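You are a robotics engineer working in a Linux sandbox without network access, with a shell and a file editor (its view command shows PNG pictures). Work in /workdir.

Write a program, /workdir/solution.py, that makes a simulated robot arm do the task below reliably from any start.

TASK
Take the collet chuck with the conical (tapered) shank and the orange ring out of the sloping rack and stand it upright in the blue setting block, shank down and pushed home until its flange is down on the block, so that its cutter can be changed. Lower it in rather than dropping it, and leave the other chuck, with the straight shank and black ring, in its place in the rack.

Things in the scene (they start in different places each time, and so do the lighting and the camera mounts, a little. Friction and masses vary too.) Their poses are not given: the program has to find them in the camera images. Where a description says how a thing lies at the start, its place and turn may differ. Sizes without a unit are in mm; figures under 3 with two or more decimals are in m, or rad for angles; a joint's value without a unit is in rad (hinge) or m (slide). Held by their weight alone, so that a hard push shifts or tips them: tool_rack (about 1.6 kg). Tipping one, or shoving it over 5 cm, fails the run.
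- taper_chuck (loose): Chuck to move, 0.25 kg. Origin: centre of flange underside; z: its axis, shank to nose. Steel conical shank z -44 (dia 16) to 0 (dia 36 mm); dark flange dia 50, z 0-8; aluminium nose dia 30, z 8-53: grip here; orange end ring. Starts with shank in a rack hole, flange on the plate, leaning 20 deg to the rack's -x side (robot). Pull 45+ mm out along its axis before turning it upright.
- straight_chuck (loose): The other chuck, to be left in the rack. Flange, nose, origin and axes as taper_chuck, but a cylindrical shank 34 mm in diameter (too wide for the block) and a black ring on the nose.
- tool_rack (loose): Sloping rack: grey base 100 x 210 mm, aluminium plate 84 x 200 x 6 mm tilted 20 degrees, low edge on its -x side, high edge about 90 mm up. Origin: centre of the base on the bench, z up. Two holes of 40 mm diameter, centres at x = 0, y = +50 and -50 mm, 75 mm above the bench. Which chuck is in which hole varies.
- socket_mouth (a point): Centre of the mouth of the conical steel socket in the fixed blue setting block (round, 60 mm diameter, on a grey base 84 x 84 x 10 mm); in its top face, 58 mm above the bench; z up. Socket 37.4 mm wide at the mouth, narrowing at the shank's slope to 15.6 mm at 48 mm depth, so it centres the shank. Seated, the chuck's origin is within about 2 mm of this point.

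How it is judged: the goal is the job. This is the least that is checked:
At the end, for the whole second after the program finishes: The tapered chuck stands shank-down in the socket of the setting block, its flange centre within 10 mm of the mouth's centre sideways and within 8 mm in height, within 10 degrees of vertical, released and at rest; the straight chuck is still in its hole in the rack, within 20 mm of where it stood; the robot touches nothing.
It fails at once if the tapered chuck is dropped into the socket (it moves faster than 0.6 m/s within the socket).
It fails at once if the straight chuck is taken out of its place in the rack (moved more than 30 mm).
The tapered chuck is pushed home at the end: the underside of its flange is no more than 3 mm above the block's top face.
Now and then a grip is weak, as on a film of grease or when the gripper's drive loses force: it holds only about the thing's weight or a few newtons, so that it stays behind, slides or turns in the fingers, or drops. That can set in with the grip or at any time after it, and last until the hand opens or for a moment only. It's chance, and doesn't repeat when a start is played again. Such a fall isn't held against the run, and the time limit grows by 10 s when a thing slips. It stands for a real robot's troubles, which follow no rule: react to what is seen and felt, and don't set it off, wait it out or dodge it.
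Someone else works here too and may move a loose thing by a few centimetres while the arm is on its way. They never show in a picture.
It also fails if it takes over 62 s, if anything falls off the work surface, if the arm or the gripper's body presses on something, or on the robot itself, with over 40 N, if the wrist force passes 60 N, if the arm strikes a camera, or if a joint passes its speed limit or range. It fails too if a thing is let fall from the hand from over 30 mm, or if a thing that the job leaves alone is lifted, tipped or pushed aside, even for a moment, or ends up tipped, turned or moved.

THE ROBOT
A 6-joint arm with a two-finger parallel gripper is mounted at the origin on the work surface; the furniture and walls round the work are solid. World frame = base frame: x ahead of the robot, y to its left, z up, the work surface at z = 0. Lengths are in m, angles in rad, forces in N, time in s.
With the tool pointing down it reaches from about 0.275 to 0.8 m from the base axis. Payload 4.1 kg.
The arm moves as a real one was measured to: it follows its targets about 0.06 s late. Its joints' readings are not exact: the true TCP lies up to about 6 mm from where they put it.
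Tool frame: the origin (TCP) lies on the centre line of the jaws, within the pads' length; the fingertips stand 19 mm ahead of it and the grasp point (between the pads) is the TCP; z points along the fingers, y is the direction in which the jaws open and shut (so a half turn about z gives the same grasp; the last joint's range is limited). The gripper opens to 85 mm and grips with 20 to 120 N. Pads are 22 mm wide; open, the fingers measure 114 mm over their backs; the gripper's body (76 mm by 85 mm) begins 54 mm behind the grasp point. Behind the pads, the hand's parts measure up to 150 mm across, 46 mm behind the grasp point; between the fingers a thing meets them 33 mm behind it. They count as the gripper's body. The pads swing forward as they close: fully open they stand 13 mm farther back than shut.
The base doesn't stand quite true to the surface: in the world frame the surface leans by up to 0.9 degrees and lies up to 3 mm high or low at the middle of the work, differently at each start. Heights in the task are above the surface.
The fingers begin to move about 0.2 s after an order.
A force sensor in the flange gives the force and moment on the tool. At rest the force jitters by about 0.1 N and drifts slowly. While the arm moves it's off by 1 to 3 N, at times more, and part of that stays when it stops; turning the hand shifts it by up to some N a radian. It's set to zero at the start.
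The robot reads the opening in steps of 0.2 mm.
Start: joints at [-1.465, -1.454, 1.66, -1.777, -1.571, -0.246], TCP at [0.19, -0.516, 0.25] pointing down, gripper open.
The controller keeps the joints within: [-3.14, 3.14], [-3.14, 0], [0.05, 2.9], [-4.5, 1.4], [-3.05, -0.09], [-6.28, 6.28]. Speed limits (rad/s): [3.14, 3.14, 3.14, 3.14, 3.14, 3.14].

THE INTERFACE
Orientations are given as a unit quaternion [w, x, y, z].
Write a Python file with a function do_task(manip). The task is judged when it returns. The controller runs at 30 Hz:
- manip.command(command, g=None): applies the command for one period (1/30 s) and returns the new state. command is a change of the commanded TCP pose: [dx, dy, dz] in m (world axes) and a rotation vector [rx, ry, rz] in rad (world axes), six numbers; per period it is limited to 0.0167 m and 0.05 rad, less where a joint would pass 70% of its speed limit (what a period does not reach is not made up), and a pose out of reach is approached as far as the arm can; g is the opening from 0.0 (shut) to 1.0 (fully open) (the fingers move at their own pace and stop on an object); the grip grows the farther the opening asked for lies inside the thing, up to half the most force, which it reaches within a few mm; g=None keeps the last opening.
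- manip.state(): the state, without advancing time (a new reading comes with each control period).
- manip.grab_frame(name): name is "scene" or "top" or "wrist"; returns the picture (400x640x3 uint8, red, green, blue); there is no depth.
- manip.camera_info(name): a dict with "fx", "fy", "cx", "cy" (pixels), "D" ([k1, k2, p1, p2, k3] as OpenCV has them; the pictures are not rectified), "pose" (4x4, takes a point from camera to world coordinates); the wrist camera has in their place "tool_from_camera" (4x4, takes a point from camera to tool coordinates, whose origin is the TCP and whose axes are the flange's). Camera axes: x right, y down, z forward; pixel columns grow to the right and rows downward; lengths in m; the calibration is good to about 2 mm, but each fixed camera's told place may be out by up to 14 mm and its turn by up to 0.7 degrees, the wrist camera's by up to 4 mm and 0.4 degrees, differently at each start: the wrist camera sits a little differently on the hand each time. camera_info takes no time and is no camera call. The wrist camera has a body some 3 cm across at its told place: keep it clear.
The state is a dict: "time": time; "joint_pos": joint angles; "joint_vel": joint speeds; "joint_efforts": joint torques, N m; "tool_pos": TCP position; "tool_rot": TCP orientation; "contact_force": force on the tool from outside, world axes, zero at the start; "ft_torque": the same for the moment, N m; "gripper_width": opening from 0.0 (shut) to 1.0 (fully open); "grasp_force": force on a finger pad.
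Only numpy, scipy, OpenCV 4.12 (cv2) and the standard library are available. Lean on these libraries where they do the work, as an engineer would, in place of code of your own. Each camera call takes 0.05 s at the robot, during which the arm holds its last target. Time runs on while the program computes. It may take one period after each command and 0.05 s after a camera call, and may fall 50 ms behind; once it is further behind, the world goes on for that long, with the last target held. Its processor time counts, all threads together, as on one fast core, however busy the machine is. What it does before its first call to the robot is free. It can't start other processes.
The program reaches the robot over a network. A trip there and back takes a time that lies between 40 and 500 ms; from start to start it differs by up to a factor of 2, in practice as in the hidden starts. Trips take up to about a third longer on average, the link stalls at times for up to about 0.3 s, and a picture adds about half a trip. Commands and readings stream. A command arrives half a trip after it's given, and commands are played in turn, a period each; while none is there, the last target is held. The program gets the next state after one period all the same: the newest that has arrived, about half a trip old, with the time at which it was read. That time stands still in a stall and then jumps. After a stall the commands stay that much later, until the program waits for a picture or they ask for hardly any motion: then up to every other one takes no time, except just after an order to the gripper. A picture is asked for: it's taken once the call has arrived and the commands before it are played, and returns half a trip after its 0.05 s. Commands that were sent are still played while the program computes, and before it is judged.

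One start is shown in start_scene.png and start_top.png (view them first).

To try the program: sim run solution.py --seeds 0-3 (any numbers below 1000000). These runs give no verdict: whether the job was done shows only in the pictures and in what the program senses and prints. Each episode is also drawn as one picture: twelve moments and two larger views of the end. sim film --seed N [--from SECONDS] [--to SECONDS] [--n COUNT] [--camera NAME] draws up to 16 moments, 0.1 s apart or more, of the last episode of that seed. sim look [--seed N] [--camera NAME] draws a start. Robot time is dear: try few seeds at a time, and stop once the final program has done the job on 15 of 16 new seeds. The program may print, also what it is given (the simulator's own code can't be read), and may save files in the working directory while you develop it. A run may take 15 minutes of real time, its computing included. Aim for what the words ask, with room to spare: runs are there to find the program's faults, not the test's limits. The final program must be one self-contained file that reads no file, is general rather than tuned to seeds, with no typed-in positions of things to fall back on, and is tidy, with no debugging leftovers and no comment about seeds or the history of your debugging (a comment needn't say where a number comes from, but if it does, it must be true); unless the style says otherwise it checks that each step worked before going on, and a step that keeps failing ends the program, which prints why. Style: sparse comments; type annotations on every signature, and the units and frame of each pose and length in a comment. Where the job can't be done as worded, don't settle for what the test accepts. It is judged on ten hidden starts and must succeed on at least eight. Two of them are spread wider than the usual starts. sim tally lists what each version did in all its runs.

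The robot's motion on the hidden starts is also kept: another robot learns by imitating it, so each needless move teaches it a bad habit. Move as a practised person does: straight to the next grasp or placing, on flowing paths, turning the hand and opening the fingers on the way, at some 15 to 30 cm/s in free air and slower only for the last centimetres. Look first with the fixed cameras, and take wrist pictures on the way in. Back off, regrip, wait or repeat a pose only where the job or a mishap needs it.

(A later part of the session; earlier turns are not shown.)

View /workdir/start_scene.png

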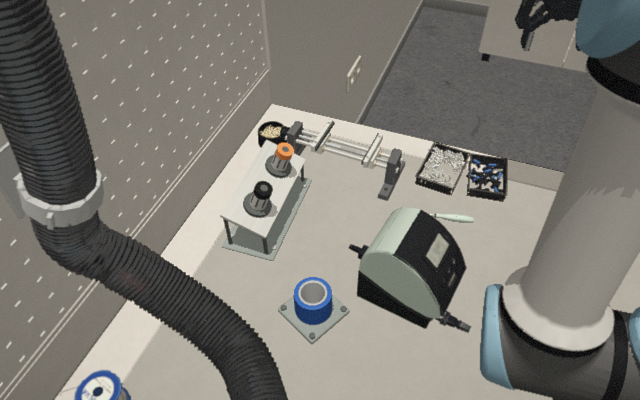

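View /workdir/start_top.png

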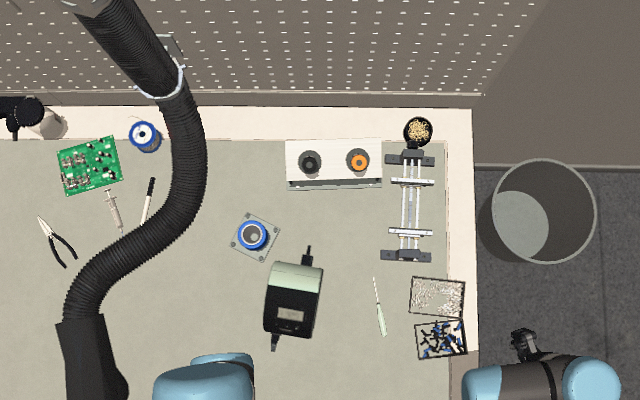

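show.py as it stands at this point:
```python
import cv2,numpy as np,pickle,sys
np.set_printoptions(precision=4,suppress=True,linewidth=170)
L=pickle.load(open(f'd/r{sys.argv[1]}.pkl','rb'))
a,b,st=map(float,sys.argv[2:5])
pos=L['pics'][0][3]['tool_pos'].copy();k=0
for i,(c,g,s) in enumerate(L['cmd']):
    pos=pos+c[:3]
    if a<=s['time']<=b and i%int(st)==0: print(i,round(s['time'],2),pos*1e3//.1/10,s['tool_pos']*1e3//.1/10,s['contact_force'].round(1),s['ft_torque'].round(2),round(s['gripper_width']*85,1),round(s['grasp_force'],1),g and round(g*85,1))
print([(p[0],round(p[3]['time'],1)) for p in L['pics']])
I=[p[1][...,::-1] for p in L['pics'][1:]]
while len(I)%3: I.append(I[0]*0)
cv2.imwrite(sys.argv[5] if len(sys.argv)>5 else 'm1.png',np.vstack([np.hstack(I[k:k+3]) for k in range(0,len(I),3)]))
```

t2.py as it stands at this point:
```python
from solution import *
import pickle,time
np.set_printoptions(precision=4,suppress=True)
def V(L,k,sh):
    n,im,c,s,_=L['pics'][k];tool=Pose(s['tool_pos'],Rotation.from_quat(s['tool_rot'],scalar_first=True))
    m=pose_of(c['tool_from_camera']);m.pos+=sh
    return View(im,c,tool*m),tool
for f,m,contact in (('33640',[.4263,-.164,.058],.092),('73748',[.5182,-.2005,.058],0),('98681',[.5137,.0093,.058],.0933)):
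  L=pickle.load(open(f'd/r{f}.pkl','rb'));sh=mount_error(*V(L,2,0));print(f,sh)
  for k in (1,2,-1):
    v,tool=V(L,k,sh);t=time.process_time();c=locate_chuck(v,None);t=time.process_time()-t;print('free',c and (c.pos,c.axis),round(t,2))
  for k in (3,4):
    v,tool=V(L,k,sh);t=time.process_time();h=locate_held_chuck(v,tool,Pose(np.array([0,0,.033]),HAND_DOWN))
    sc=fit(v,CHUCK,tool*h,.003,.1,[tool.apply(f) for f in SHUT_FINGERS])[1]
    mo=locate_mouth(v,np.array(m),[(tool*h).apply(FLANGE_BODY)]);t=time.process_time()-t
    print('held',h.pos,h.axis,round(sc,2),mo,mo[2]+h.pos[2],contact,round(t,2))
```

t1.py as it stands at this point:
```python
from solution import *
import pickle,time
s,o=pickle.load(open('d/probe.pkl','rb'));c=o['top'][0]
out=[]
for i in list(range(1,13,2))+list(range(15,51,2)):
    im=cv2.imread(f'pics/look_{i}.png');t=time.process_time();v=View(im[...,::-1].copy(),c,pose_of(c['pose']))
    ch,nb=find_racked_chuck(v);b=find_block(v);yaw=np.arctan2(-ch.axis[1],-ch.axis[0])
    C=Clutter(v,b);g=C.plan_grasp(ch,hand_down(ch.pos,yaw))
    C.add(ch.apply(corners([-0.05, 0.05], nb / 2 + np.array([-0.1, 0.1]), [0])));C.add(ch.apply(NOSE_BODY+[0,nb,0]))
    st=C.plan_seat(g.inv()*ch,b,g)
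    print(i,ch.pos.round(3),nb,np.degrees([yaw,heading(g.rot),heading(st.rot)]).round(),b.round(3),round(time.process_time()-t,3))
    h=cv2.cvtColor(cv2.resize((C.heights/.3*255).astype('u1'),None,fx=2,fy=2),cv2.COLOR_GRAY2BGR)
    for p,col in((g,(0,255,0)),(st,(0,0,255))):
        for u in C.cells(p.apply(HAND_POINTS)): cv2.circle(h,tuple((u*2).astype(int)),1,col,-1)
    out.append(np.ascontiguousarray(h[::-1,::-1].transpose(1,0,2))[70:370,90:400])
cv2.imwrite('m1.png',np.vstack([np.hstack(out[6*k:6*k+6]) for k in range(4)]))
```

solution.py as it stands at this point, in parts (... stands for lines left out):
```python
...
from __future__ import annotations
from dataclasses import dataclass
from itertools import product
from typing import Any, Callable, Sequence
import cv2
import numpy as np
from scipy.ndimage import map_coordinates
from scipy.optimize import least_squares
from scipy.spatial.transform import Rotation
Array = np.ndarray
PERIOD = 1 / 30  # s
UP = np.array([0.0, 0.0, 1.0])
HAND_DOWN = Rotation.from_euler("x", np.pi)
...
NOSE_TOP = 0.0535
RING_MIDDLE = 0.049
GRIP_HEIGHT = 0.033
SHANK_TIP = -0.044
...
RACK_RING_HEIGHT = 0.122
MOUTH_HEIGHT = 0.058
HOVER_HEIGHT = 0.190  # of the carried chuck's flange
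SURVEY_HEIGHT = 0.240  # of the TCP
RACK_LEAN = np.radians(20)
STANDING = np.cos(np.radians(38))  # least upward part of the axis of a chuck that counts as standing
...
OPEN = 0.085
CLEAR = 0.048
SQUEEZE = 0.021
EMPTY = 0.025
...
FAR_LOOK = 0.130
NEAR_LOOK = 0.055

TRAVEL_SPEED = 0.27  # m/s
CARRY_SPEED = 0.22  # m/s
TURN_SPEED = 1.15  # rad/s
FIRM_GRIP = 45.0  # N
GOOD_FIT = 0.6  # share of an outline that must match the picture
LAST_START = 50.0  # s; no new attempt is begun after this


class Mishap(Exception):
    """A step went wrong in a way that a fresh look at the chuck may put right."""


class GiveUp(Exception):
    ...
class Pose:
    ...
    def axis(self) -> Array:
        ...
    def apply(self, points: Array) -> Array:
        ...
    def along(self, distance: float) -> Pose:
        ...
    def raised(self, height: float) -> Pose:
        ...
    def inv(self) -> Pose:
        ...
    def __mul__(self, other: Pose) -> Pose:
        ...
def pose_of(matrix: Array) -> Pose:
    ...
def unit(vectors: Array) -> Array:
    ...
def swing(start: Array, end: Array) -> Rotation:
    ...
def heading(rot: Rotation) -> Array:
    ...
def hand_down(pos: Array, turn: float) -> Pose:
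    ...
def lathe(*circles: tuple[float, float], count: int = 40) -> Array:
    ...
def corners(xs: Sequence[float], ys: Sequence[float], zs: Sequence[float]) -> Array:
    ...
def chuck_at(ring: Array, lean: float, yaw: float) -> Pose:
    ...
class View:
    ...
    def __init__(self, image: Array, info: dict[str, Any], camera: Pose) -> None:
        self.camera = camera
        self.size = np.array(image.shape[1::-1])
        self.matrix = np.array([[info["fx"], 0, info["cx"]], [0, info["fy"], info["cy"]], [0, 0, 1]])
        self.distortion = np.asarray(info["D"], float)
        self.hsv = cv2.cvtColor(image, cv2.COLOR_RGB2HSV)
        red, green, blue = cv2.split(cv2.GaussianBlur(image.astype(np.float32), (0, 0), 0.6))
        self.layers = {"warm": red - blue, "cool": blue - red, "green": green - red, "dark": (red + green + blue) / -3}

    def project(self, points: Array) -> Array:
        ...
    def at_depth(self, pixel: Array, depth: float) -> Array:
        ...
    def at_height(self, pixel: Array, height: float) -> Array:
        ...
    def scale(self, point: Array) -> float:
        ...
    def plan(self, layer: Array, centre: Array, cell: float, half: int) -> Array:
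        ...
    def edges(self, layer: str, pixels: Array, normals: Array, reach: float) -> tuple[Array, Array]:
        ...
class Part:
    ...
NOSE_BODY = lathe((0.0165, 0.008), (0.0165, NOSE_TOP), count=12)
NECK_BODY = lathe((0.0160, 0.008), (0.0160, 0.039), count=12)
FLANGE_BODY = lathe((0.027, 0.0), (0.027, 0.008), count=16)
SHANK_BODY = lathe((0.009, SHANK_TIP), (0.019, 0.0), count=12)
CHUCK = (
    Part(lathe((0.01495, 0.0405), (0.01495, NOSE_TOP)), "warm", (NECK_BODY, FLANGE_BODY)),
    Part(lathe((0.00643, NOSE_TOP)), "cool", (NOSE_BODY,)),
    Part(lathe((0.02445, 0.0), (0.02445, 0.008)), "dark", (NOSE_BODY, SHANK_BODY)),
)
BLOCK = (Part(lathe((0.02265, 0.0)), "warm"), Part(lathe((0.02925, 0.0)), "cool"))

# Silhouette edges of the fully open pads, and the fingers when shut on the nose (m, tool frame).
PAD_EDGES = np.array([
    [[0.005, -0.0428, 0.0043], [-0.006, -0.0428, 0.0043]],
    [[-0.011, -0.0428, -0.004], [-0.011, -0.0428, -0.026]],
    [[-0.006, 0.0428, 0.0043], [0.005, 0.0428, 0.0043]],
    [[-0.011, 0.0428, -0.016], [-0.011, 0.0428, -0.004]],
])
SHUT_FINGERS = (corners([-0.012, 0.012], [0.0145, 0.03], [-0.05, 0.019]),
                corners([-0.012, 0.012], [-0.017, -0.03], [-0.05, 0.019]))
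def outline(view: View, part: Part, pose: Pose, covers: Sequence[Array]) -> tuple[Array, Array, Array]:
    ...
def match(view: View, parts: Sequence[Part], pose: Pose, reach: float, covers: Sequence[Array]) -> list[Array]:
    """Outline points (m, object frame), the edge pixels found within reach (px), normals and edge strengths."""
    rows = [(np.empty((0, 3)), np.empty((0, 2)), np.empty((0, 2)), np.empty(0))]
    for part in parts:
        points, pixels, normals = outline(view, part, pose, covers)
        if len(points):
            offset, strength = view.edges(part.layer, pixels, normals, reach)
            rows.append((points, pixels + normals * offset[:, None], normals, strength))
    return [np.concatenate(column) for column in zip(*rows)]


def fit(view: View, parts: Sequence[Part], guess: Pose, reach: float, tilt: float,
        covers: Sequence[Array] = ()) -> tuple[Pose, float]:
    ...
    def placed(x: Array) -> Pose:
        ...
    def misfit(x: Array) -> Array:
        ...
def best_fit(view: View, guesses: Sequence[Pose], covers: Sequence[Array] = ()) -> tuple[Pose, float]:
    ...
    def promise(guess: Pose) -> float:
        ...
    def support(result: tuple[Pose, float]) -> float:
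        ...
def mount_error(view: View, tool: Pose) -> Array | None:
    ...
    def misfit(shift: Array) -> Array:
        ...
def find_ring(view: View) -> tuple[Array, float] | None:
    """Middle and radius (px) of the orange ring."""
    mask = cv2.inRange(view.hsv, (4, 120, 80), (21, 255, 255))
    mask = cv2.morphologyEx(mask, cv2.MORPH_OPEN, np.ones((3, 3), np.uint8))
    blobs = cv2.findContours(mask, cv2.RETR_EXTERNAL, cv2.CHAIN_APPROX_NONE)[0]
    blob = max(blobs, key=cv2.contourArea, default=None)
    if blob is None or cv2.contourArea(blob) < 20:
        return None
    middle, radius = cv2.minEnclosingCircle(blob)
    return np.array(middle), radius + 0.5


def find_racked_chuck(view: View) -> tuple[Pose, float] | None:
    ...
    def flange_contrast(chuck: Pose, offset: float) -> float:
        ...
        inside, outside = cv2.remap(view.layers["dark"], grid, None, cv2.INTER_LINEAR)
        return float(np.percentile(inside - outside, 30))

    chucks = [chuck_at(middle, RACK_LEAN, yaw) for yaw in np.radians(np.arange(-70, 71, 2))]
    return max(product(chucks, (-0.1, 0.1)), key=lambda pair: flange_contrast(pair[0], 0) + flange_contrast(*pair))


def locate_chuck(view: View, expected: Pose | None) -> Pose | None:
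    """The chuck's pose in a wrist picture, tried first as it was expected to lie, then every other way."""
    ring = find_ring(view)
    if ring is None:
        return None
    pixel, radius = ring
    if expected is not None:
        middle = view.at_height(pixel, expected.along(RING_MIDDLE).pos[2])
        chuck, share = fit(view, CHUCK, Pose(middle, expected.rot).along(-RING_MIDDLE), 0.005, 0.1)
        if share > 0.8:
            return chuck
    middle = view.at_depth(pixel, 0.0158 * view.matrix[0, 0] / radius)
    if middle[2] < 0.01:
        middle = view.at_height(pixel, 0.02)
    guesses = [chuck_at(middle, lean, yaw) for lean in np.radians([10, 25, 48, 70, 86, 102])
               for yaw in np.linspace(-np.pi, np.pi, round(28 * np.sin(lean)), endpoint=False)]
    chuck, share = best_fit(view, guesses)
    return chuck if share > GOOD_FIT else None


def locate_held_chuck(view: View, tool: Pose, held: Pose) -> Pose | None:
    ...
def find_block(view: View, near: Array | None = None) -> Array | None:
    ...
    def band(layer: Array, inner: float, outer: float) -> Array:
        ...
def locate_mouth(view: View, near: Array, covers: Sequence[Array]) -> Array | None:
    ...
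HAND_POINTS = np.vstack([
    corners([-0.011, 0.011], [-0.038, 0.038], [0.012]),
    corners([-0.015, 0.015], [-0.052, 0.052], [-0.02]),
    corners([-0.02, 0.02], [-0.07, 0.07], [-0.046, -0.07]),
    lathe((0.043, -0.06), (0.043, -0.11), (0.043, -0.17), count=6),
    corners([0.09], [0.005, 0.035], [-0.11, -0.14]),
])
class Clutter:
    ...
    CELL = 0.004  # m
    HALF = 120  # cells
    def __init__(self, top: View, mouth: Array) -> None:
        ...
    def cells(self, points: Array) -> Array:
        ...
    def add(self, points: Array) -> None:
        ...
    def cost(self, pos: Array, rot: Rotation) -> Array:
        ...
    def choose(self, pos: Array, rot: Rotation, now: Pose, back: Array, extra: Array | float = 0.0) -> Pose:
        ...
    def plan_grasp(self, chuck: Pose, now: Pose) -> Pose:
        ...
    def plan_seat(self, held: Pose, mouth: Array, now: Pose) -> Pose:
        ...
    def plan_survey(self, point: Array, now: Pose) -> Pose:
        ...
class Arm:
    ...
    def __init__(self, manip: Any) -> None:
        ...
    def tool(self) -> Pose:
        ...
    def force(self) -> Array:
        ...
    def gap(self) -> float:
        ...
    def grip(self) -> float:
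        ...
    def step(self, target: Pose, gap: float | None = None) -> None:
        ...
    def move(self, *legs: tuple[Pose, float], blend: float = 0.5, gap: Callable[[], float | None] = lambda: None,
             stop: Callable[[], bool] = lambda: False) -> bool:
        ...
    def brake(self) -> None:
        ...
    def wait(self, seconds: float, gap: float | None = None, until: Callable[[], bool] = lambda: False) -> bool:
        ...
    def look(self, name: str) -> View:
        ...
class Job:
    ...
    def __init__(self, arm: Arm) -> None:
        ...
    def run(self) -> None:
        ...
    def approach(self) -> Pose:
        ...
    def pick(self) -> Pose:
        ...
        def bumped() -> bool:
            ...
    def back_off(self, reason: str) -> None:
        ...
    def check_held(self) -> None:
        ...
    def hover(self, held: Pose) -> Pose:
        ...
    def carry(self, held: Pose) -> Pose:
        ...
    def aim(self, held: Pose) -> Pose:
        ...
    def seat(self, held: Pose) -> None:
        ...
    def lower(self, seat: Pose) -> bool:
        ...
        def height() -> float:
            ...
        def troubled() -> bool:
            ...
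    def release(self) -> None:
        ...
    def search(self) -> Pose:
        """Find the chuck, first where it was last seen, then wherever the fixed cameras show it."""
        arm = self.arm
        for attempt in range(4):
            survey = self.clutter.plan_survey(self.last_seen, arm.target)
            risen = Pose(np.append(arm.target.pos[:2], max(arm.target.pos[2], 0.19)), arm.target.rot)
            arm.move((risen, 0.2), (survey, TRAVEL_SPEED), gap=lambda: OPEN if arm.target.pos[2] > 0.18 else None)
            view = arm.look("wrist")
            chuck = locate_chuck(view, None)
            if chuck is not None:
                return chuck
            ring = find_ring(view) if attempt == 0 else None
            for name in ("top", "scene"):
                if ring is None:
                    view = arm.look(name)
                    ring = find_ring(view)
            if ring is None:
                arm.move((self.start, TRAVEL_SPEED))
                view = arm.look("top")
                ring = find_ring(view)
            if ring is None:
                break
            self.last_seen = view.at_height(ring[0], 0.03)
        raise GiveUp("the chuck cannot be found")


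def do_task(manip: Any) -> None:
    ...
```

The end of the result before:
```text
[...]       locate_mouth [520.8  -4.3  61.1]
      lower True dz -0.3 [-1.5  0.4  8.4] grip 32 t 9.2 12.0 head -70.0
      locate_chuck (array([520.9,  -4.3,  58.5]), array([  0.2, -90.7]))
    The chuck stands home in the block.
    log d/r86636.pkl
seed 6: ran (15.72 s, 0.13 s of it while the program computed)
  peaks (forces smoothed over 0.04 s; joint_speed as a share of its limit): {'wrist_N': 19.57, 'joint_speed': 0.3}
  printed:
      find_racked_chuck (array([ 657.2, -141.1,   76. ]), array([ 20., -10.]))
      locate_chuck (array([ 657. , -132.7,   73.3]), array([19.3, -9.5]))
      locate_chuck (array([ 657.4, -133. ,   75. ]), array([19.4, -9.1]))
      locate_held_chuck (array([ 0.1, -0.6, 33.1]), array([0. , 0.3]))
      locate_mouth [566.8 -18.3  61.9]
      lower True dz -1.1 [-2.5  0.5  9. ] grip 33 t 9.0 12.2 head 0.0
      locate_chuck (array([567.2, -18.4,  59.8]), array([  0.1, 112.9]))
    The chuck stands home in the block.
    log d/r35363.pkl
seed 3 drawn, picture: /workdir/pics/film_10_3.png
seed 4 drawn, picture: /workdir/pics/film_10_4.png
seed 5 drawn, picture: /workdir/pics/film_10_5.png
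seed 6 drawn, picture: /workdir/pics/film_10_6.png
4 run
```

```bash
cd /workdir; python3 show.py 62297 5.0 14 2 | cut -c1-150
```

View /workdir/pics/film_10_3.png

```text
106 5.0 [ 523.4 -166.9  157.7] [ 523.4 -166.9  157.9] [ 2.4 -1.   0.4] [0.1  0.47 0.02] 85.0 0.0 48.0
108 5.06 [ 523.8 -167.   156.7] [ 523.4 -166.9  157.9] [ 2.4 -1.2  0.3] [0.08 0.47 0.01] 85.0 0.0 48.0
110 5.08 [ 524.8 -167.4  154.1] [ 523.4 -166.9  157.9] [ 2.4 -1.   0.2] [0.05 0.47 0.01] 85.0 0.0 48.0
112 5.15 [ 526.5 -167.9  149.7] [ 523.4 -166.9  157.9] [ 2.3 -0.8  0.5] [0.08 0.45 0.  ] 85.0 0.0 48.0
114 5.27 [ 528.5 -168.5  144.3] [ 523.4 -166.9  157.9] [ 2.4 -1.1  0.3] [0.09 0.45 0.02] 85.0 0.0 48.0
116 5.32 [ 530.6 -169.1  138.7] [ 523.4 -166.9  157.8] [ 2.3 -1.   0.6] [0.11 0.47 0.02] 85.0 0.0 48.0
118 5.39 [ 532.5 -169.5  133.4] [ 523.7 -167.   157.2] [ 1.7 -0.9  0.9] [0.1  0.46 0.01] 85.0 0.0 48.0
120 5.46 [ 534.3 -169.9  128.3] [ 524.5 -167.3  155.2] [ 2.2 -1.2  0.7] [0.08 0.47 0.  ] 82.6 0.0 48.0
122 5.53 [ 536.  -170.3  123.3] [ 525.9 -167.7  151.6] [ 2.1 -1.   0.4] [0.09 0.48 0.02] 72.8 0.0 48.0
124 5.6 [ 537.7 -170.7  118.3] [ 527.7 -168.3  147. ] [ 2.5 -0.5  0.6] [0.06 0.47 0.02] 63.6 0.0 48.0
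126 5.67 [ 539.3 -171.   113.8] [ 529.7 -168.8  141.3] [ 2.6 -1.4  0.6] [0.09 0.44 0.01] 53.9 0.0 48.0
128 5.73 [ 540.4 -171.2  110.5] [ 531.6 -169.3  135.8] [ 2.9 -1.4  0.7] [0.08 0.47 0.02] 48.2 0.0 48.0
130 5.8 [ 541.1 -171.4  108.6] [ 533.4 -169.8  130.6] [ 2.6 -1.2  0.8] [0.06 0.47 0.02] 48.0 0.0 48.0
132 5.88 [ 541.3 -171.4  107.9] [ 535.4 -170.2  125. ] [ 2.1 -1.5  0.2] [0.08 0.47 0.03] 48.0 0.0 48.0
134 5.93 [ 541.4 -171.4  107.8] [ 536.9 -170.5  120.6] [ 2.5 -1.4 -0.1] [ 0.07  0.42 -0.01] 48.0 0.0 48.0
136 6.0 [ 541.4 -171.4  107.8] [ 538.2 -170.7  116.7] [ 2.3 -1.4  0.3] [0.09 0.45 0.03] 48.0 0.0 37.6
138 6.05 [ 541.4 -171.4  107.8] [ 539.3 -171.   113.7] [ 2.9 -0.9 -0.2] [0.08 0.45 0.02] 48.0 0.0 32.9
140 6.12 [ 541.4 -171.4  107.8] [ 540.4 -171.2  110.4] [ 2.3 -1.2 -0.4] [0.09 0.46 0.01] 48.0 0.0 28.1
142 6.21 [ 541.4 -171.4  107.8] [ 541.1 -171.4  108.1] [ 2.7 -0.9 -0. ] [0.07 0.46 0.02] 48.0 0.0 23.4
144 6.27 [ 541.4 -171.4  107.8] [ 541.3 -171.3  107.7] [ 2.6 -1.2  0.4] [0.07 0.47 0.02] 48.0 0.0 None
146 6.33 [ 541.4 -171.4  107.8] [ 541.4 -171.4  107.7] [ 2.4 -1.2  0.5] [0.06 0.44 0.03] 48.0 0.0 None
148 6.4 [ 541.4 -171.4  107.8] [ 541.4 -171.4  107.8] [ 2.4 -1.4  0.9] [0.08 0.45 0.01] 48.0 0.0 None
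150 6.47 [ 541.4 -171.4  107.8] [ 541.4 -171.4  107.8] [ 2.4 -1.3  0.5] [0.06 0.46 0.01] 44.5 0.0 None
152 6.53 [ 541.4 -171.4  107.8] [ 541.4 -171.4  107.8] [ 2.4 -1.5  0.6] [0.07 0.47 0.03] 35.9 0.0 None
154 6.59 [ 541.4 -171.4  107.8] [ 541.4 -171.4  107.8] [ 2.3 -1.2  0.6] [0.08 0.46 0.02] 31.1 0.0 None
156 6.64 [ 541.4 -171.4  107.8] [ 541.4 -171.4  107.9] [-3.   0.8  9. ] [0.33 1.09 0.07] 28.1 31.8 None
158 6.72 [ 541.3 -171.4  107.8] [ 541.4 -171.5  108. ] [ 1.  -1.   3.5] [0.11 0.61 0.01] 27.6 58.7 None
160 6.79 [ 541.2 -171.4  108.2] [ 541.4 -171.5  108. ] [ 0.7 -1.1  3.5] [0.12 0.6  0.01] 27.6 58.7 None
162 6.82 [ 540.7 -171.3  109.8] [ 541.4 -171.5  108. ] [ 0.9 -1.   3.3] [0.11 0.6  0.02] 27.6 58.7 None
164 6.86 [ 539.4 -171.   113.4] [ 541.4 -171.5  108. ] [ 0.8 -1.1  3.5] [0.09 0.6  0.01] 27.6 58.7 None
166 6.92 [ 537.4 -170.6  119.2] [ 541.4 -171.5  108. ] [ 1.  -1.1  3.5] [0.1  0.59 0.04] 27.6 58.7 None
168 7.07 [ 534.7 -170.   127.1] [ 541.4 -171.5  108. ] [ 1.  -1.1  3.3] [0.08 0.58 0.  ] 27.6 58.7 None
170 7.13 [ 531.5 -169.4  136.1] [ 541.3 -171.5  108.1] [ 3.7 -2.1 -1.6] [-0.04  0.34 -0.  ] 27.6 59.1 None
172 7.17 [ 528.3 -168.7  145.5] [ 541.1 -171.4  108.2] [ 4.4 -2.  -2.6] [-0.02  0.21  0.  ] 27.6 59.2 None
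174 7.23 [ 525.  -168.   154.9] [ 540.5 -171.2  109.5] [ 3.7 -1.5 -3.3] [0.08 0.48 0.01] 27.6 59.2 None
176 7.33 [ 521.5 -166.8  164.1] [ 538.3 -170.7  115. ] [ 3.3 -0.8 -4. ] [ 0.16  0.78 -0.  ] 27.6 59.2 None
178 7.41 [ 517.5 -164.2  172.4] [ 535.6 -170.1  122.7] [ 2.8 -1.3 -4.5] [ 0.12  0.76 -0.  ] 27.6 59.2 None
180 7.47 [ 512.6 -159.2  179.4] [ 532.7 -169.5  131.3] [ 2.5 -0.8 -3.2] [ 0.12  0.78 -0.01] 27.6 59.2 None
182 7.49 [ 506.7 -151.3  184.9] [ 531.9 -169.4  133.6] [ 2.1 -1.2 -3.2] [0.15 0.76 0.02] 27.6 59.2 None
184 7.56 [ 499.8 -141.1  188.9] [ 528.8 -168.7  143. ] [ 2.6 -0.9 -2.8] [0.13 0.76 0.01] 27.6 59.2 None
186 7.64 [ 492.4 -129.4  192.2] [ 524.7 -167.8  154.9] [ 2.2 -0.1 -2.7] [ 0.13  0.75 -0.  ] 27.6 59.2 None
188 7.69 [ 484.8 -117.2  195.2] [ 522.1 -167.   161.7] [ 3.  -1.3 -2.4] [ 0.05  0.75 -0.02] 27.6 59.2 None
190 7.76 [ 477.2 -105.   198.2] [ 518.2 -164.7  170.3] [ 3.5 -2.5 -2.9] [ 0.    0.67 -0.01] 27.6 59.2 None
192 7.87 [469.7 -92.8 201.2] [ 510.  -156.1  181.4] [ 3.9 -1.8 -2.1] [-0.01  0.66 -0.04] 27.6 59.2 None
194 7.92 [462.1 -80.6 204.2] [ 505.4 -149.7  185.2] [ 3.3 -0.8 -2.7] [-0.02  0.63 -0.03] 27.6 59.2 None
196 7.97 [454.5 -68.5 207.2] [ 499.3 -140.6  188.7] [ 2.3 -1.2 -3.9] [0.04 0.62 0.  ] 27.6 59.2 None
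198 8.07 [446.9 -56.3 210.2] [ 489.1 -124.3  193.1] [ 2.5 -2.4 -3.7] [0.08 0.53 0.03] 27.6 59.2 None
200 8.13 [439.3 -44.1 213.2] [ 481.6 -112.1  196.1] [ 2.7 -1.8 -3.7] [0.06 0.49 0.02] 27.6 59.2 None
202 8.2 [431.9 -32.2 216.1] [474.  -99.9 199.1] [ 3.1 -2.4 -3.6] [0.07 0.42 0.02] 27.6 59.2 None
204 8.27 [425.3 -21.6 218.7] [466.4 -87.7 202.1] [ 3.  -1.1 -2.8] [0.05 0.36 0.01] 27.6 59.2 None
206 8.33 [420.2 -13.3 220.8] [458.8 -75.5 205.1] [ 2.8 -0.1 -3.7] [0.03 0.27 0.02] 27.6 59.2 None
208 8.41 [416.8  -8.  222.1] [450.3 -61.8 208.5] [ 1.2 -1.6 -3.5] [0.02 0.22 0.03] 27.6 59.2 None
210 8.47 [415.2  -5.3 222.7] [443.6 -51.1 211.2] [ 1.9 -0.5 -2.9] [0.02 0.17 0.02] 27.6 59.2 None
212 8.53 [414.7  -4.5 222.9] [437.  -40.5 213.8] [ 1.1 -1.8 -4. ] [0.03 0.14 0.01] 27.6 59.2 None
214 8.58 [414.6  -4.4 223. ] [430.8 -30.4 216.3] [ 1.9 -1.9 -3.8] [0.06 0.13 0.03] 27.6 59.2 None
216 8.65 [414.6  -4.4 223. ] [424.4 -20.2 218.9] [ 2.9 -0.7 -3.5] [0.12 0.08 0.05] 27.6 59.2 None
218 9.23 [414.7  -4.4 222.7] [414.4  -4.3 222.7] [ 3.3 -1.6 -3. ] [-0.05 -0.09  0.03] 27.6 59.2 None
220 9.29 [415.3  -4.5 221.1] [414.4  -4.3 222.7] [ 3.1 -1.6 -3. ] [-0.05 -0.08  0.04] 27.6 59.2 None
222 9.39 [416.8  -4.7 216.8] [414.4  -4.3 222.7] [ 3.2 -1.8 -3. ] [-0.04 -0.07  0.03] 27.6 59.2 None
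224 9.45 [419.4  -5.  209.6] [414.4  -4.3 222.7] [ 3.2 -1.7 -3.1] [-0.05 -0.08  0.04] 27.6 59.2 None
226 9.51 [422.7  -5.4 200.4] [414.4  -4.3 222.7] [ 3.  -1.6 -2.8] [-0.04 -0.08  0.03] 27.6 59.2 None
228 9.57 [426.3  -5.8 190.4] [414.7  -4.4 222.2] [ 2.9 -1.8 -2.2] [-0.05 -0.04  0.01] 27.6 59.2 None
230 9.64 [429.8  -6.2 180.5] [415.5  -4.5 220.2] [ 3.2 -1.3 -1.6] [-0.04 -0.02  0.02] 27.6 59.2 None
232 9.72 [432.6  -6.5 170.9] [417.9  -4.8 214. ] [ 2.5 -1.  -1.8] [-0.04 -0.03  0.02] 27.6 59.2 None
234 9.79 [434.3  -6.8 161.9] [420.8  -5.1 205.9] [ 3.  -2.1 -2.1] [-0.04 -0.04  0.04] 27.6 59.2 None
236 9.86 [435.1  -6.8 153.5] [424.2  -5.5 196.2] [ 2.1 -1.8 -2.2] [-0.03 -0.04  0.02] 27.6 59.2 None
238 9.92 [435.3  -6.9 145.4] [427.2  -5.9 187.4] [ 2.7 -1.9 -2.8] [-0.03 -0.08  0.04] 27.6 59.2 None
240 9.98 [435.3  -6.9 137.4] [430.2  -6.2 177.8] [ 3.4 -2.6 -6. ] [-0.07 -0.13  0.05] 27.6 59.3 None
242 10.03 [435.3  -6.9 129.7] [431.9  -6.4 172.2] [ 2.3 -1.6 -2.5] [-0.05 -0.1   0.01] 27.6 59.3 None
244 10.1 [435.3  -6.9 122.9] [433.9  -6.7 163.6] [ 2.8 -0.9 -3.7] [-0.04 -0.11  0.02] 27.6 59.3 None
246 10.12 [435.3  -6.9 117.6] [434.2  -6.7 161.4] [ 2.9 -1.3 -3.5] [-0.04 -0.12  0.03] 27.6 59.3 28.0
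248 10.18 [435.3  -6.9 113.8] [434.9  -6.8 153.9] [ 3.  -1.4 -2.9] [-0.04 -0.07  0.04] 27.6 59.3 28.0
250 10.26 [435.3  -6.9 110.9] [435.1  -6.8 143.8] [ 3.1 -1.  -3. ] [-0.03 -0.04  0.03] 27.6 59.3 28.0
252 10.32 [435.3  -6.9 108.2] [435.1  -6.8 135.9] [ 2.8 -1.3 -4.1] [-0.05 -0.08  0.03] 27.6 59.3 28.0
254 10.44 [435.3  -6.9 105.6] [435.   -6.8 123.2] [ 2.8 -0.9 -3.7] [-0.04 -0.05  0.03] 27.6 59.3 28.0
256 10.51 [435.3  -6.9 102.9] [435.   -6.8 117.8] [ 2.4 -1.3 -4.4] [-0.05 -0.06  0.03] 27.6 59.3 28.0
258 10.55 [435.3  -6.9 100.6] [435.   -6.8 115.1] [ 2.7 -1.2 -3.5] [-0.02 -0.07  0.02] 27.6 59.3 28.0
260 10.62 [435.3  -6.9  98.9] [435.   -6.8 111.9] [ 2.7 -1.1 -3.4] [-0.03 -0.05  0.02] 27.6 59.3 28.0
262 10.72 [435.3  -6.9  98. ] [435.1  -6.8 107.8] [ 2.8 -1.8 -3.4] [-0.03 -0.1   0.02] 28.1 31.7 28.0
264 10.78 [435.3  -6.9  97.7] [435.1  -6.8 105.5] [ 2.8 -1.7 -3.4] [-0.03 -0.06  0.01] 28.1 31.7 28.0
266 10.82 [435.3  -6.9  97.6] [435.1  -6.8 103.6] [ 3.  -1.5 -3.5] [-0.02 -0.07  0.02] 28.1 31.7 28.0
268 10.91 [435.3  -6.9  97.5] [435.1  -6.8 100.6] [ 2.7 -1.  -3.1] [-0.03 -0.06  0.03] 28.1 31.7 None
270 10.97 [435.3  -6.9  97.3] [435.1  -6.8  98.8] [ 3.3 -0.9 -3.4] [-0.04 -0.09  0.01] 28.1 31.7 None
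272 11.03 [435.3  -6.9  97.1] [435.   -6.8  97.9] [ 3.1 -1.2 -3. ] [-0.03 -0.07  0.03] 28.1 31.7 None
274 11.1 [435.3  -6.9  96.8] [435.   -6.8  97.4] [ 2.9 -1.1 -3.2] [-0.04 -0.06  0.04] 28.1 31.7 None
276 11.18 [435.3  -6.9  96.6] [435.1  -6.8  97.3] [ 3.1 -1.3 -2.9] [-0.05 -0.08  0.03] 28.1 31.7 None
278 11.25 [435.3  -6.9  96.4] [435.1  -6.8  97.2] [ 3.  -1.1 -3.1] [-0.04 -0.06  0.02] 28.1 31.7 None
280 11.32 [435.3  -6.9  96.1] [435.1  -6.8  97. ] [ 2.8 -1.1 -3.1] [-0.04 -0.06  0.02] 28.1 31.7 None
282 11.39 [435.3  -6.9  95.9] [435.1  -6.8  96.7] [ 2.7 -1.  -3. ] [-0.03 -0.06  0.03] 28.1 31.7 None
284 11.43 [435.3  -6.9  95.7] [435.1  -6.8  96.6] [ 2.8 -1.1 -3. ] [-0.04 -0.06  0.03] 28.1 31.7 None
286 11.49 [435.3  -6.9  95.4] [435.1  -6.8  96.3] [ 3.  -1.1 -3. ] [-0.02 -0.07  0.02] 28.1 31.7 None
288 11.57 [435.3  -6.9  95.2] [435.1  -6.8  96.2] [ 2.8 -1.2 -3. ] [-0.04 -0.07  0.03] 28.1 31.7 None
290 11.63 [435.3  -6.9  95. ] [435.1  -6.8  95.9] [ 2.8 -1.1 -3.2] [-0.01 -0.07  0.03] 28.1 31.7 None
292 11.68 [435.3  -6.9  94.7] [435.1  -6.8  95.8] [ 3.  -1.1 -3. ] [-0.02 -0.09  0.01] 28.1 31.7 None
294 11.75 [435.3  -6.9  94.5] [435.1  -6.8  95.6] [ 3.  -1.1 -3.1] [-0.04 -0.09  0.04] 28.1 31.7 None
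296 11.82 [435.3  -6.9  94.3] [435.1  -6.8  95.3] [ 3.  -1.1 -3. ] [-0.02 -0.09  0.02] 28.1 31.7 None
298 11.88 [435.3  -6.9  94. ] [435.1  -6.8  95.2] [ 2.8 -1.3 -1. ] [ 0.   -0.01  0.02] 28.1 31.8 None
300 11.91 [435.3  -6.9  93.9] [435.2  -6.8  95.1] [ 2.4 -0.8  0.8] [0.08 0.16 0.01] 28.1 32.0 None
302 11.97 [435.3  -6.9  93.7] [435.3  -6.9  95. ] [ 2.3 -0.6  3.9] [0.12 0.4  0.01] 28.1 32.3 None
304 12.12 [435.3  -6.9  93.6] [435.5  -6.9  94.8] [ 0.8  0.  11.1] [0.21 0.81 0.01] 28.1 32.9 54.0
306 12.19 [435.3  -6.9  93.6] [435.7  -7.   94.8] [ 0.3  0.2 14.5] [ 0.25  1.02 -0.01] 28.1 33.1 54.0
308 12.26 [435.3  -6.9  93.6] [435.8  -7.   94.7] [-0.   0.8 18. ] [0.28 1.17 0.01] 28.1 33.4 54.0
310 12.3 [435.3  -6.9  93.6] [435.8  -7.   94.7] [-0.3  0.1 18.2] [ 0.27  1.21 -0.01] 28.1 33.4 54.0
312 12.3 [435.3  -6.9  93.6] [435.8  -7.   94.7] [-0.3  0.1 18.2] [ 0.27  1.21 -0.01] 28.1 33.4 54.0
314 12.46 [435.3  -6.9  93.6] [436.   -7.1  94.6] [-1.   0.5 23. ] [0.35 1.45 0.  ] 28.1 33.7 54.0
316 12.53 [435.3  -6.9  93.6] [436.   -7.1  94.6] [-0.8  0.5 22.7] [0.34 1.4  0.01] 28.1 33.7 54.0
318 12.57 [435.3  -6.9  93.6] [436.   -7.1  94.6] [-0.6  0.6 22.7] [0.32 1.39 0.01] 28.1 33.7 54.0
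320 12.64 [435.3  -6.9  93.6] [435.4  -6.9  93.9] [ 2.8 -0.9  0.2] [-0.02 -0.06  0.01] 36.5 0.0 54.0
322 12.7 [435.3  -6.9  93.7] [435.3  -6.9  93.6] [ 3.  -1.1  0.7] [-0.03 -0.08  0.03] 45.1 0.0 None
324 12.78 [435.3  -6.9  94.7] [435.3  -6.9  93.6] [ 3.2 -1.1  0.5] [-0.02 -0.07  0.03] 53.9 0.0 None
326 12.85 [435.3  -6.9  97.5] [435.3  -6.8  93.5] [ 3.  -1.2  0.6] [-0.02 -0.07  0.02] 54.0 0.0 None
328 12.93 [435.3  -6.8 102.8] [435.3  -6.9  93.5] [ 2.9 -1.1  0.5] [-0.04 -0.07  0.02] 54.0 0.0 None
330 12.97 [435.2  -6.8 110.7] [435.3  -6.9  93.6] [ 3.2 -1.3  0.5] [-0.01 -0.09  0.04] 54.0 0.0 None
332 13.04 [435.2  -6.8 120.4] [435.3  -6.8  93.6] [ 3.3 -1.2  0.4] [-0.04 -0.09  0.04] 54.0 0.0 None
334 13.1 [435.2  -6.7 130.9] [435.2  -6.8  94. ] [ 3.  -1.  -0.1] [-0.04 -0.08  0.01] 54.0 0.0 None
336 13.17 [435.2  -6.7 141.5] [435.2  -6.8  95.6] [ 3.1 -1.1 -0.6] [-0.01 -0.07  0.  ] 54.0 0.0 None
338 13.23 [435.1  -6.6 151.7] [435.1  -6.8  99.4] [ 2.9 -0.8 -1. ] [-0.04 -0.07  0.02] 54.0 0.0 None
340 13.3 [435.1  -6.6 160.6] [435.1  -6.8 105.7] [ 2.9 -0.7 -0.3] [-0.05 -0.09  0.01] 54.0 0.0 None
342 13.35 [435.1  -6.6 167.3] [435.1  -6.8 112.1] [ 1.6 -0.6 -0.1] [-0.02 -0.09  0.04] 54.0 0.0 None
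344 13.42 [435.1  -6.6 171.3] [435.1  -6.7 121.9] [ 2.9 -0.3 -0.3] [-0.06 -0.07  0.02] 54.0 0.0 None
346 13.45 [435.1  -6.6 173.1] [435.2  -6.7 127.2] [ 3.6 -1.1  0.3] [-0.04 -0.08  0.03] 54.0 0.0 None
348 13.52 [435.1  -6.6 173.5] [435.2  -6.7 137.9] [ 3.3 -1.4  0.3] [-0.03 -0.1   0.03] 54.0 0.0 None
350 13.65 [435.1  -6.6 173.5] [435.2  -6.6 157.8] [ 2.6 -1.   0. ] [-0.03 -0.1   0.02] 54.0 0.0 None
[('top', 0.3), ('wrist', 3.4), ('wrist', 4.9), ('wrist', 9.1), ('wrist', 14.2)]
```

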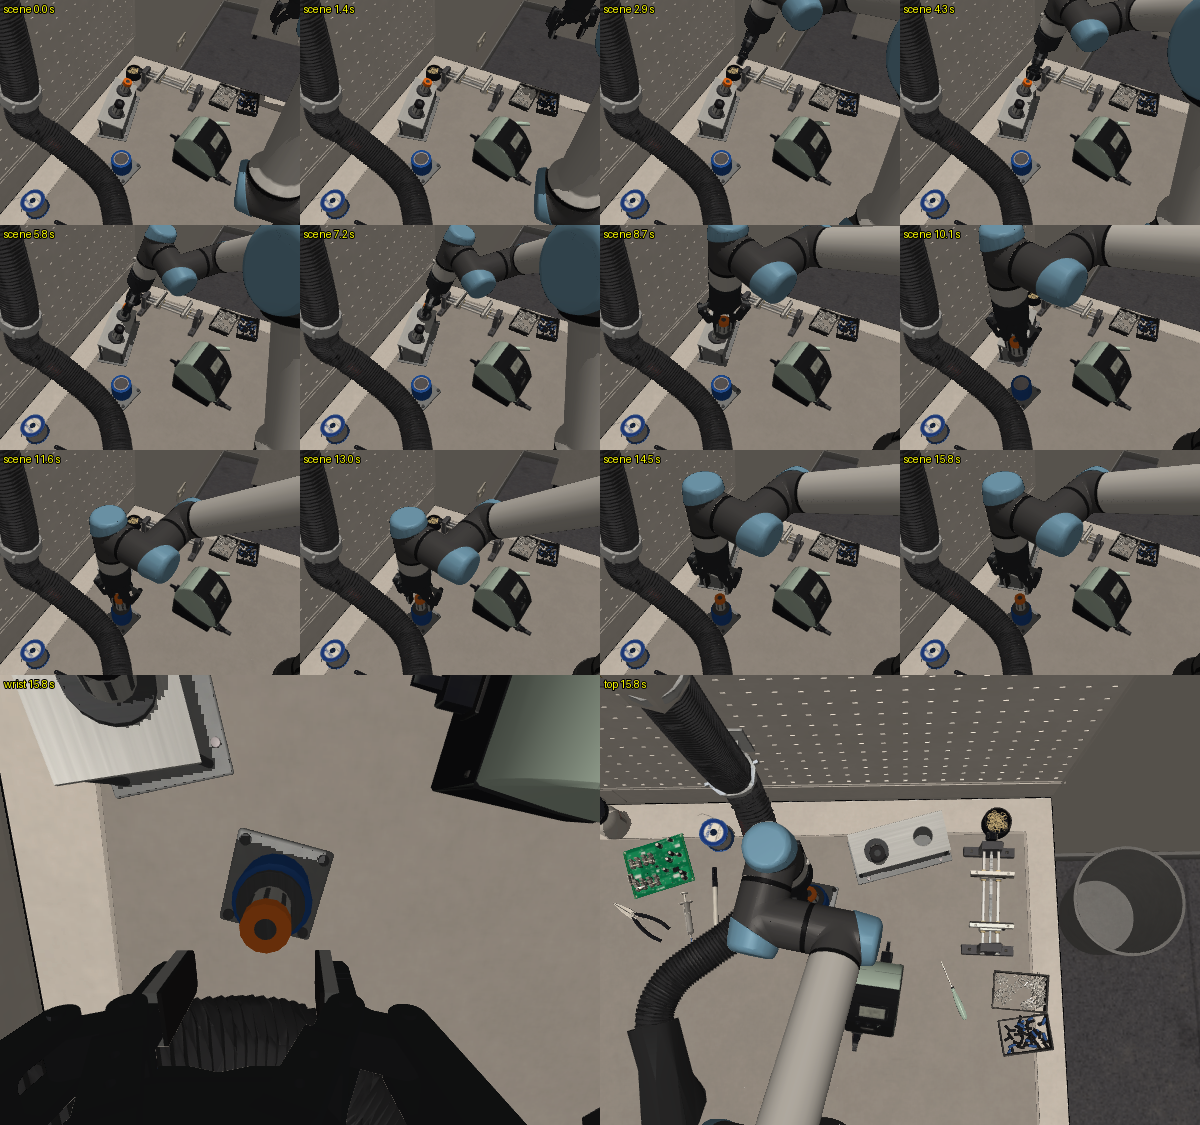

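```bash
cd /workdir; python3 - <<'E'
s=open('solution.py').read()
s=s.replace("rows.append((points, pixels + normals * offset[:, None], normals, strength))","rows.append((points, pixels + normals * (offset + EDGE_BIAS)[:, None], normals, strength))")
s=s.replace("LAST_START =","EDGE_BIAS = 0.0  # px by which an edge is found inside the true outline\nLAST_START =")
open('solution.py','w').write(s)
E
cat > t3.py <<'E'
import solution as S
from solution import *
import pickle
np.set_printoptions(precision=1,suppress=True)
def V(L,k,sh):
    n,im,c,s,_=L['pics'][k];tool=Pose(s['tool_pos'],Rotation.from_quat(s['tool_rot'],scalar_first=True))
    m=pose_of(c['tool_from_camera']);m.pos+=sh
    return View(im,c,tool*m),tool
for b in (0,.1,.2,.3):
 S.EDGE_BIAS=b;R=[]
 for f,m,contact in (('33640',[.4263,-.164,.058],.092),('98681',[.5137,.0193,.058],.0907),('62297',[.435,-.006,.058],.0953),('86636',[.52,-.004,.058],.0935),('35363',[.566,-.018,.058],.0943)):
  L=pickle.load(open(f'd/r{f}.pkl','rb'));sh=mount_error(*V(L,2,0))
  c=[locate_chuck(V(L,k,sh)[0],None) for k in (1,2,-1)]
  v,tool=V(L,3,sh);h=locate_held_chuck(v,tool,Pose(np.array([0,0,.033]),HAND_DOWN));mo=locate_mouth(v,np.array(m),[(tool*h).apply(FLANGE_BODY)])
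  sg=[s for _,g,s in L['cmd'] if s['grasp_force']>40][0];tg=Pose(sg['tool_pos'],Rotation.from_quat(sg['tool_rot'],scalar_first=True))
  R.append([c[0].pos[2]-c[1].pos[2],(tg.inv()*c[1]).pos[2]-h.pos[2],c[2].pos[2]+h.pos[2]-contact,mo[2]+h.pos[2]-contact,mo[0]-c[2].pos[0]])
 R=np.array(R)*1e3;print(b,'far-near, near-held, final-contact, mouth-contact, dx',R.mean(0),R.std(0))
E
python3 t3.py
```

```text
Traceback (most recent call last):
  File "/workdir/t3.py", line 16, in <module>
    R.append([c[0].pos[2]-c[1].pos[2],(tg.inv()*c[1]).pos[2]-h.pos[2],c[2].pos[2]+h.pos[2]-contact,mo[2]+h.pos[2]-contact,mo[0]-c[2].pos[0]])
                                                                      ^^^^^^^^
AttributeError: 'NoneType' object has no attribute 'pos'
```

```bash
cd /workdir; sed -i 's/c=\[locate_chuck(V(L,k,sh)\[0\],None) for k in (1,2,-1)\]/c=[locate_chuck(V(L,k,sh)[0],None) for k in (1,2)]+[locate_chuck(V(L,-1,sh)[0],Pose(np.array(m),Rotation.identity()))]/' t3.py; python3 t3.py
cat > t4.py <<'E'
import solution as S,sys
from solution import *
import pickle,time
np.set_printoptions(precision=1,suppress=True)
def V(L,k):
    n,im,c,s,_=L['pics'][k];tool=Pose(s['tool_pos'],Rotation.from_quat(s['tool_rot'],scalar_first=True))
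    return View(im,c,tool*pose_of(c['tool_from_camera'])),im
S.GOOD_FIT=0;out=[]
for a in sys.argv[1:]:
    f,k=a.split(':');L=pickle.load(open(f'd/r{f}.pkl','rb'));v,im=V(L,int(k));t=time.process_time();c=locate_chuck(v,None);t=time.process_time()-t
    if c is None: print(a,None);continue
    print(a,c.pos*1e3,np.degrees([np.arccos(c.axis[2]),np.arctan2(-c.axis[1],-c.axis[0])]),round(fit(v,CHUCK,c,.002,.1)[1],2),round(t,2))
    im=cv2.resize(im[...,::-1],None,fx=3,fy=3,interpolation=cv2.INTER_CUBIC)
    for p in CHUCK:
        for u in outline(v,p,c,())[1]: cv2.circle(im,tuple((u*3+1.5).astype(int)),1,(0,255,0),-1)
    u=v.project(c.along(.02).pos[None])[0]*3;out.append(cv2.getRectSubPix(im,(440,440),tuple(u)))
while len(out)%4: out.append(out[0]*0)
cv2.imwrite('m1.png',np.vstack([np.hstack(out[k:k+4]) for k in range(0,len(out),4)]))
E
python3 t4.py 98681:-1 62297:-1 86636:-1 35363:-1
```

View /workdir/m1.png

```text
0 far-near, near-held, final-contact, mouth-contact, dx [-1.3  0.3 -2.2  0.  -0.3] [1.  0.4 0.8 0.6 0.3]
0.1 far-near, near-held, final-contact, mouth-contact, dx [-0.6 -0.1 -1.6  0.7 -0.3] [1.1 0.5 0.8 0.7 0.3]
0.2 far-near, near-held, final-contact, mouth-contact, dx [-0.  -0.4 -0.9  1.4 -0.3] [1.1 0.5 0.7 0.5 0.3]
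0.3 far-near, near-held, final-contact, mouth-contact, dx [ 0.8 -0.7 -0.4  2.1 -0.4] [1.2 0.4 0.7 0.6 0.3]
98681:-1 [504.4  26.2  56.9] [ 10.1 166. ] 0.63 0.58
62297:-1 [436.7  -7.2  56.5] [  0.5 -64.9] 0.94 0.58
86636:-1 [515.8  -8.5  55.8] [   5.9 -169.6] 0.73 0.56
35363:-1 [567.3 -19.9  62.2] [  0.1 134.2] 0.99 0.51
```

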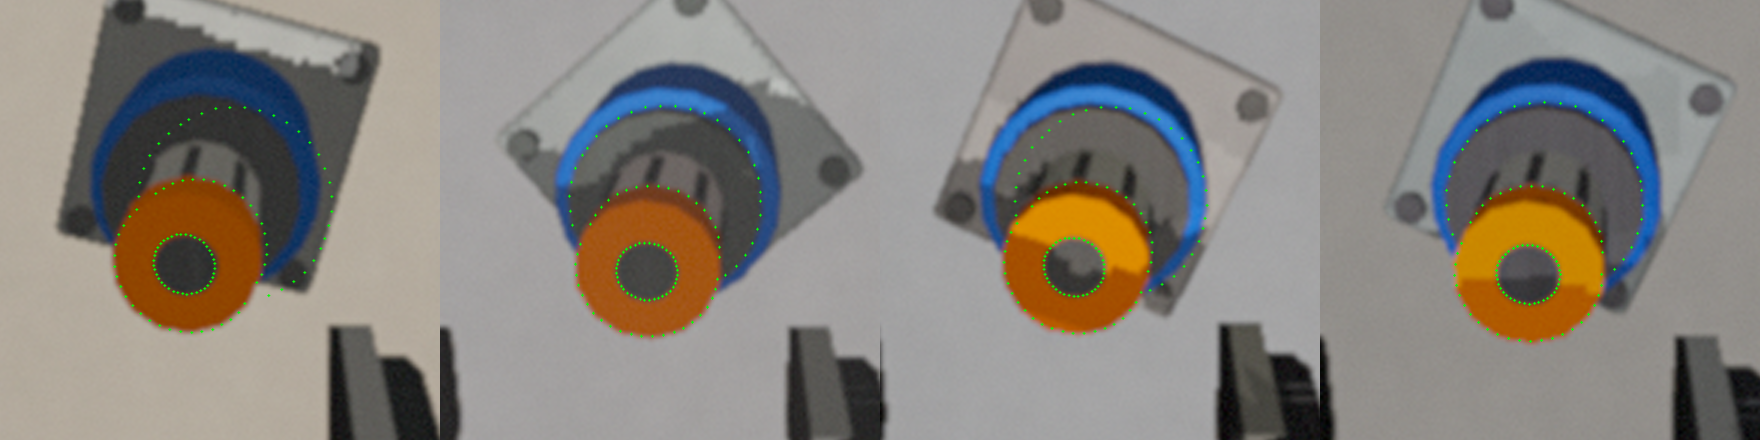

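```bash
cd /workdir; python3 - <<'E'
s=open('solution.py').read()
s=s.replace("EDGE_BIAS = 0.0 ","EDGE_BIAS = 0.2 ")
s=s.replace('''"green": green - red, "dark": (red + green + blue) / -3}''','''"green": green - red,
                       "dark": -np.maximum(np.maximum(red, green), blue)}''')
s=s.replace("lathe((0.02265, 0.0))","lathe((0.02277, 0.0))").replace("lathe((0.02925, 0.0))","lathe((0.0294, 0.0))")
s=s.replace("mask = cv2.inRange(view.hsv, (4, 120, 80), (21, 255, 255))","mask = cv2.inRange(view.hsv, (4, 120, 70), (18, 255, 255)) | cv2.inRange(view.hsv, (4, 155, 70), (27, 255, 255))")
s=s.replace("def locate_chuck(view: View, expected: Pose | None)","def locate_chuck(view: View, *expected: Pose)")
s=s.replace('''    if expected is not None:
        middle = view.at_height(pixel, expected.along(RING_MIDDLE).pos[2])
        chuck, share = fit(view, CHUCK, Pose(middle, expected.rot)''','''    for guess in expected:
        middle = view.at_height(pixel, guess.along(RING_MIDDLE).pos[2])
        chuck, share = fit(view, CHUCK, Pose(middle, guess.rot)''')
s=s.replace("chuck = locate_chuck(view, None)","chuck = locate_chuck(view, self.chuck, Pose(self.mouth, Rotation.identity()))")
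open('solution.py','w').write(s)
E
sed -i 's/,None)/)/g' t4.py t3.py; sed -i 's/for b in (0,.1,.2,.3)/for b in (.2,)/' t3.py; python3 t3.py; python3 t4.py 98681:-1 62297:-1 86636:-1 35363:-1; python3 t1.py | cut -c1-50 | awk '{printf "%s; ", $0}'
python3 - <<'E'
import cv2,numpy as np,glob,pickle
ims=[cv2.imread(f'pics/look_{i}.png')[...,::-1] for i in list(range(1,13))+list(range(15,51))]
for f in glob.glob('d/r*.pkl'): ims+=[p[1] for p in pickle.load(open(f,'rb'))['pics']]
r=[]
for im in ims:
    h=cv2.cvtColor(np.ascontiguousarray(im),cv2.COLOR_RGB2HSV)
    m=cv2.inRange(h,(4,120,70),(18,255,255))|cv2.inRange(h,(4,155,70),(27,255,255));m=cv2.morphologyEx(m,cv2.MORPH_OPEN,np.ones((3,3),'u1'))
    n,l,st,c=cv2.connectedComponentsWithStats(m);a=sorted(st[1:,4])[::-1]+[0,0];k=1+st[1:,4].argmax()
    r.append((a[0],a[1],*np.median(h[l==k],0)))
r=np.array(r);print();print(r.min(0),r.max(0))
E
cat > drop.py <<'E'
_step = Arm.step
_D = {'n': 0, 'done': False}
def _st(s, target, gap=None):
    if not _D['done'] and (s.grip > 40 or _D['n']):
        _D['n'] += 1
        if _D['n'] >= DROP_AT: gap = 0.036
        if _D['n'] >= DROP_AT + 5: gap = SQUEEZE; _D['done'] = True
    _step(s, target, gap)
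Arm.step = _st
E
(cat solution.py wrap.py drop.py; echo "DROP_AT=28") > dev.py; sim run dev.py --seeds 7-8
```

```text
0.2 far-near, near-held, final-contact, mouth-contact, dx [ 0.2 -0.4 -0.6 -0.1 -0.3] [1.  0.5 0.8 0.5 0.2]
98681:-1 [513.6  22.9  58.8] [0.8 7.3] 0.95 0.65
62297:-1 [436.8  -7.3  58.8] [   0.5 -173.3] 0.98 0.64
86636:-1 [520.9  -7.9  57.7] [  0.6 106.7] 0.97 0.64
35363:-1 [567.5 -19.9  64.2] [  0.8 160.5] 1.0 0.66
1 [ 0.679 -0.168  0.076] 0.1 [-2. -2. 38.] [0.486 ; 3 [ 0.587 -0.083  0.076] 0.1 [26. 26. 26.] [ 0.468; 5 [ 0.646 -0.089  0.076] 0.1 [14. 14. 14.] [ 0.532; 7 [ 0.656 -0.201  0.076] 0.1 [ 14.  14. -86.] [0.5; 9 [ 0.546 -0.156  0.076] 0.1 [-10. -10. -10.] [0.4; 11 [ 0.652 -0.111  0.076] -0.1 [-20. -20. -60.] [0; 15 [ 0.683 -0.123  0.076] -0.1 [-12. -12. -42.] [ ; 17 [ 0.675 -0.117  0.076] 0.1 [12. 12. 12.] [ 0.50; 19 [ 0.547 -0.049  0.076] -0.1 [ -8.  -8. -98.] [0; 21 [ 0.617 -0.078  0.076] -0.1 [ 20.  20. -90.] [0; 23 [ 0.621 -0.06   0.076] 0.1 [  4.   4. -96.] [0.; 25 [ 0.632 -0.08   0.076] -0.1 [-20. -20. -20.] [ ; 27 [ 0.548 -0.206  0.076] 0.1 [ -6.  -6. -76.] [0.; 29 [ 0.692 -0.085  0.076] 0.1 [2. 2. 2.] [ 0.494 -; 31 [ 0.549 -0.008  0.076] -0.1 [20. 20. 20.] [ 0.4; 33 [ 0.676 -0.104  0.076] -0.1 [-2. -2. -2.] [ 0.4; 35 [ 0.597 -0.164  0.076] 0.1 [-8. -8. -8.] [ 0.47; 37 [ 0.64  -0.01   0.076] -0.1 [-2.  8.  8.] [ 0.5; 39 [ 0.65  -0.034  0.076] -0.1 [-6. -6. -6.] [ 0.5; 41 [ 0.616 -0.112  0.076] -0.1 [-4. -4. -4.] [ 0.4; 43 [ 0.664 -0.064  0.076] -0.1 [-8. -8. -8.] [ 0.4; 45 [ 0.583 -0.055  0.076] -0.1 [-0.  0. 20.] [0.44; 47 [ 0.506 -0.097  0.076] -0.1 [ 8.  8. 18.] [ 0.3; 49 [ 0.654 -0.082  0.076] 0.1 [-8. -8. -8.] [ 0.51; 
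[ 63.   0.  10. 126. 142.] [4678.   15.   20.  255.  255.]
seed 7: stopped at 13.96 s: the arm or the gripper's body pressed on something with over 40 N (gripper body/arm wrist3 on solder_station_c4) (13.96 s, 0.87 s of it while the program computed)
  peaks (forces smoothed over 0.04 s; joint_speed as a share of its limit): {'wrist_N': 42.47, 'joint_speed': 0.42}
  printed:
      find_racked_chuck (array([ 647.6, -152.6,   76. ]), array([20., 12.]))
      locate_chuck (array([ 644.7, -148.5,   77. ]), array([20.2, 14. ]))
      locate_chuck (array([ 645. , -148.5,   77.7]), array([20.2, 14.4]))
    8.7 s: the chuck slipped out of the fingers
      locate_chuck (array([ 490.5, -235. ,   19.2]), array([100.7, -35.4]))
      locate_chuck (array([ 490.9, -234.8,   25. ]), array([104.8, -36.7]))
seed 8: ran (20.74 s, 2.06 s of it while the program computed)
  peaks (forces smoothed over 0.04 s; joint_speed as a share of its limit): {'wrist_N': 5.56, 'joint_speed': 0.43}
  printed:
      find_racked_chuck (array([539.8, -74.8,  76. ]), array([20., -8.]))
      locate_chuck (array([537.4, -63.7,  73.5]), array([19.8, -8.5]))
      locate_chuck (array([537.8, -63.5,  74.6]), array([19.6, -8.2]))
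    9.1 s: the chuck slipped out of the fingers
      locate_chuck None
      locate_chuck None
      locate_chuck None
      locate_chuck None
    Stopped: the chuck cannot be found.
    log d/r12001.pkl
seed 7 drawn, picture: /workdir/pics/film_12_7.png
seed 8 drawn, picture: /workdir/pics/film_12_8.png
2 run
```

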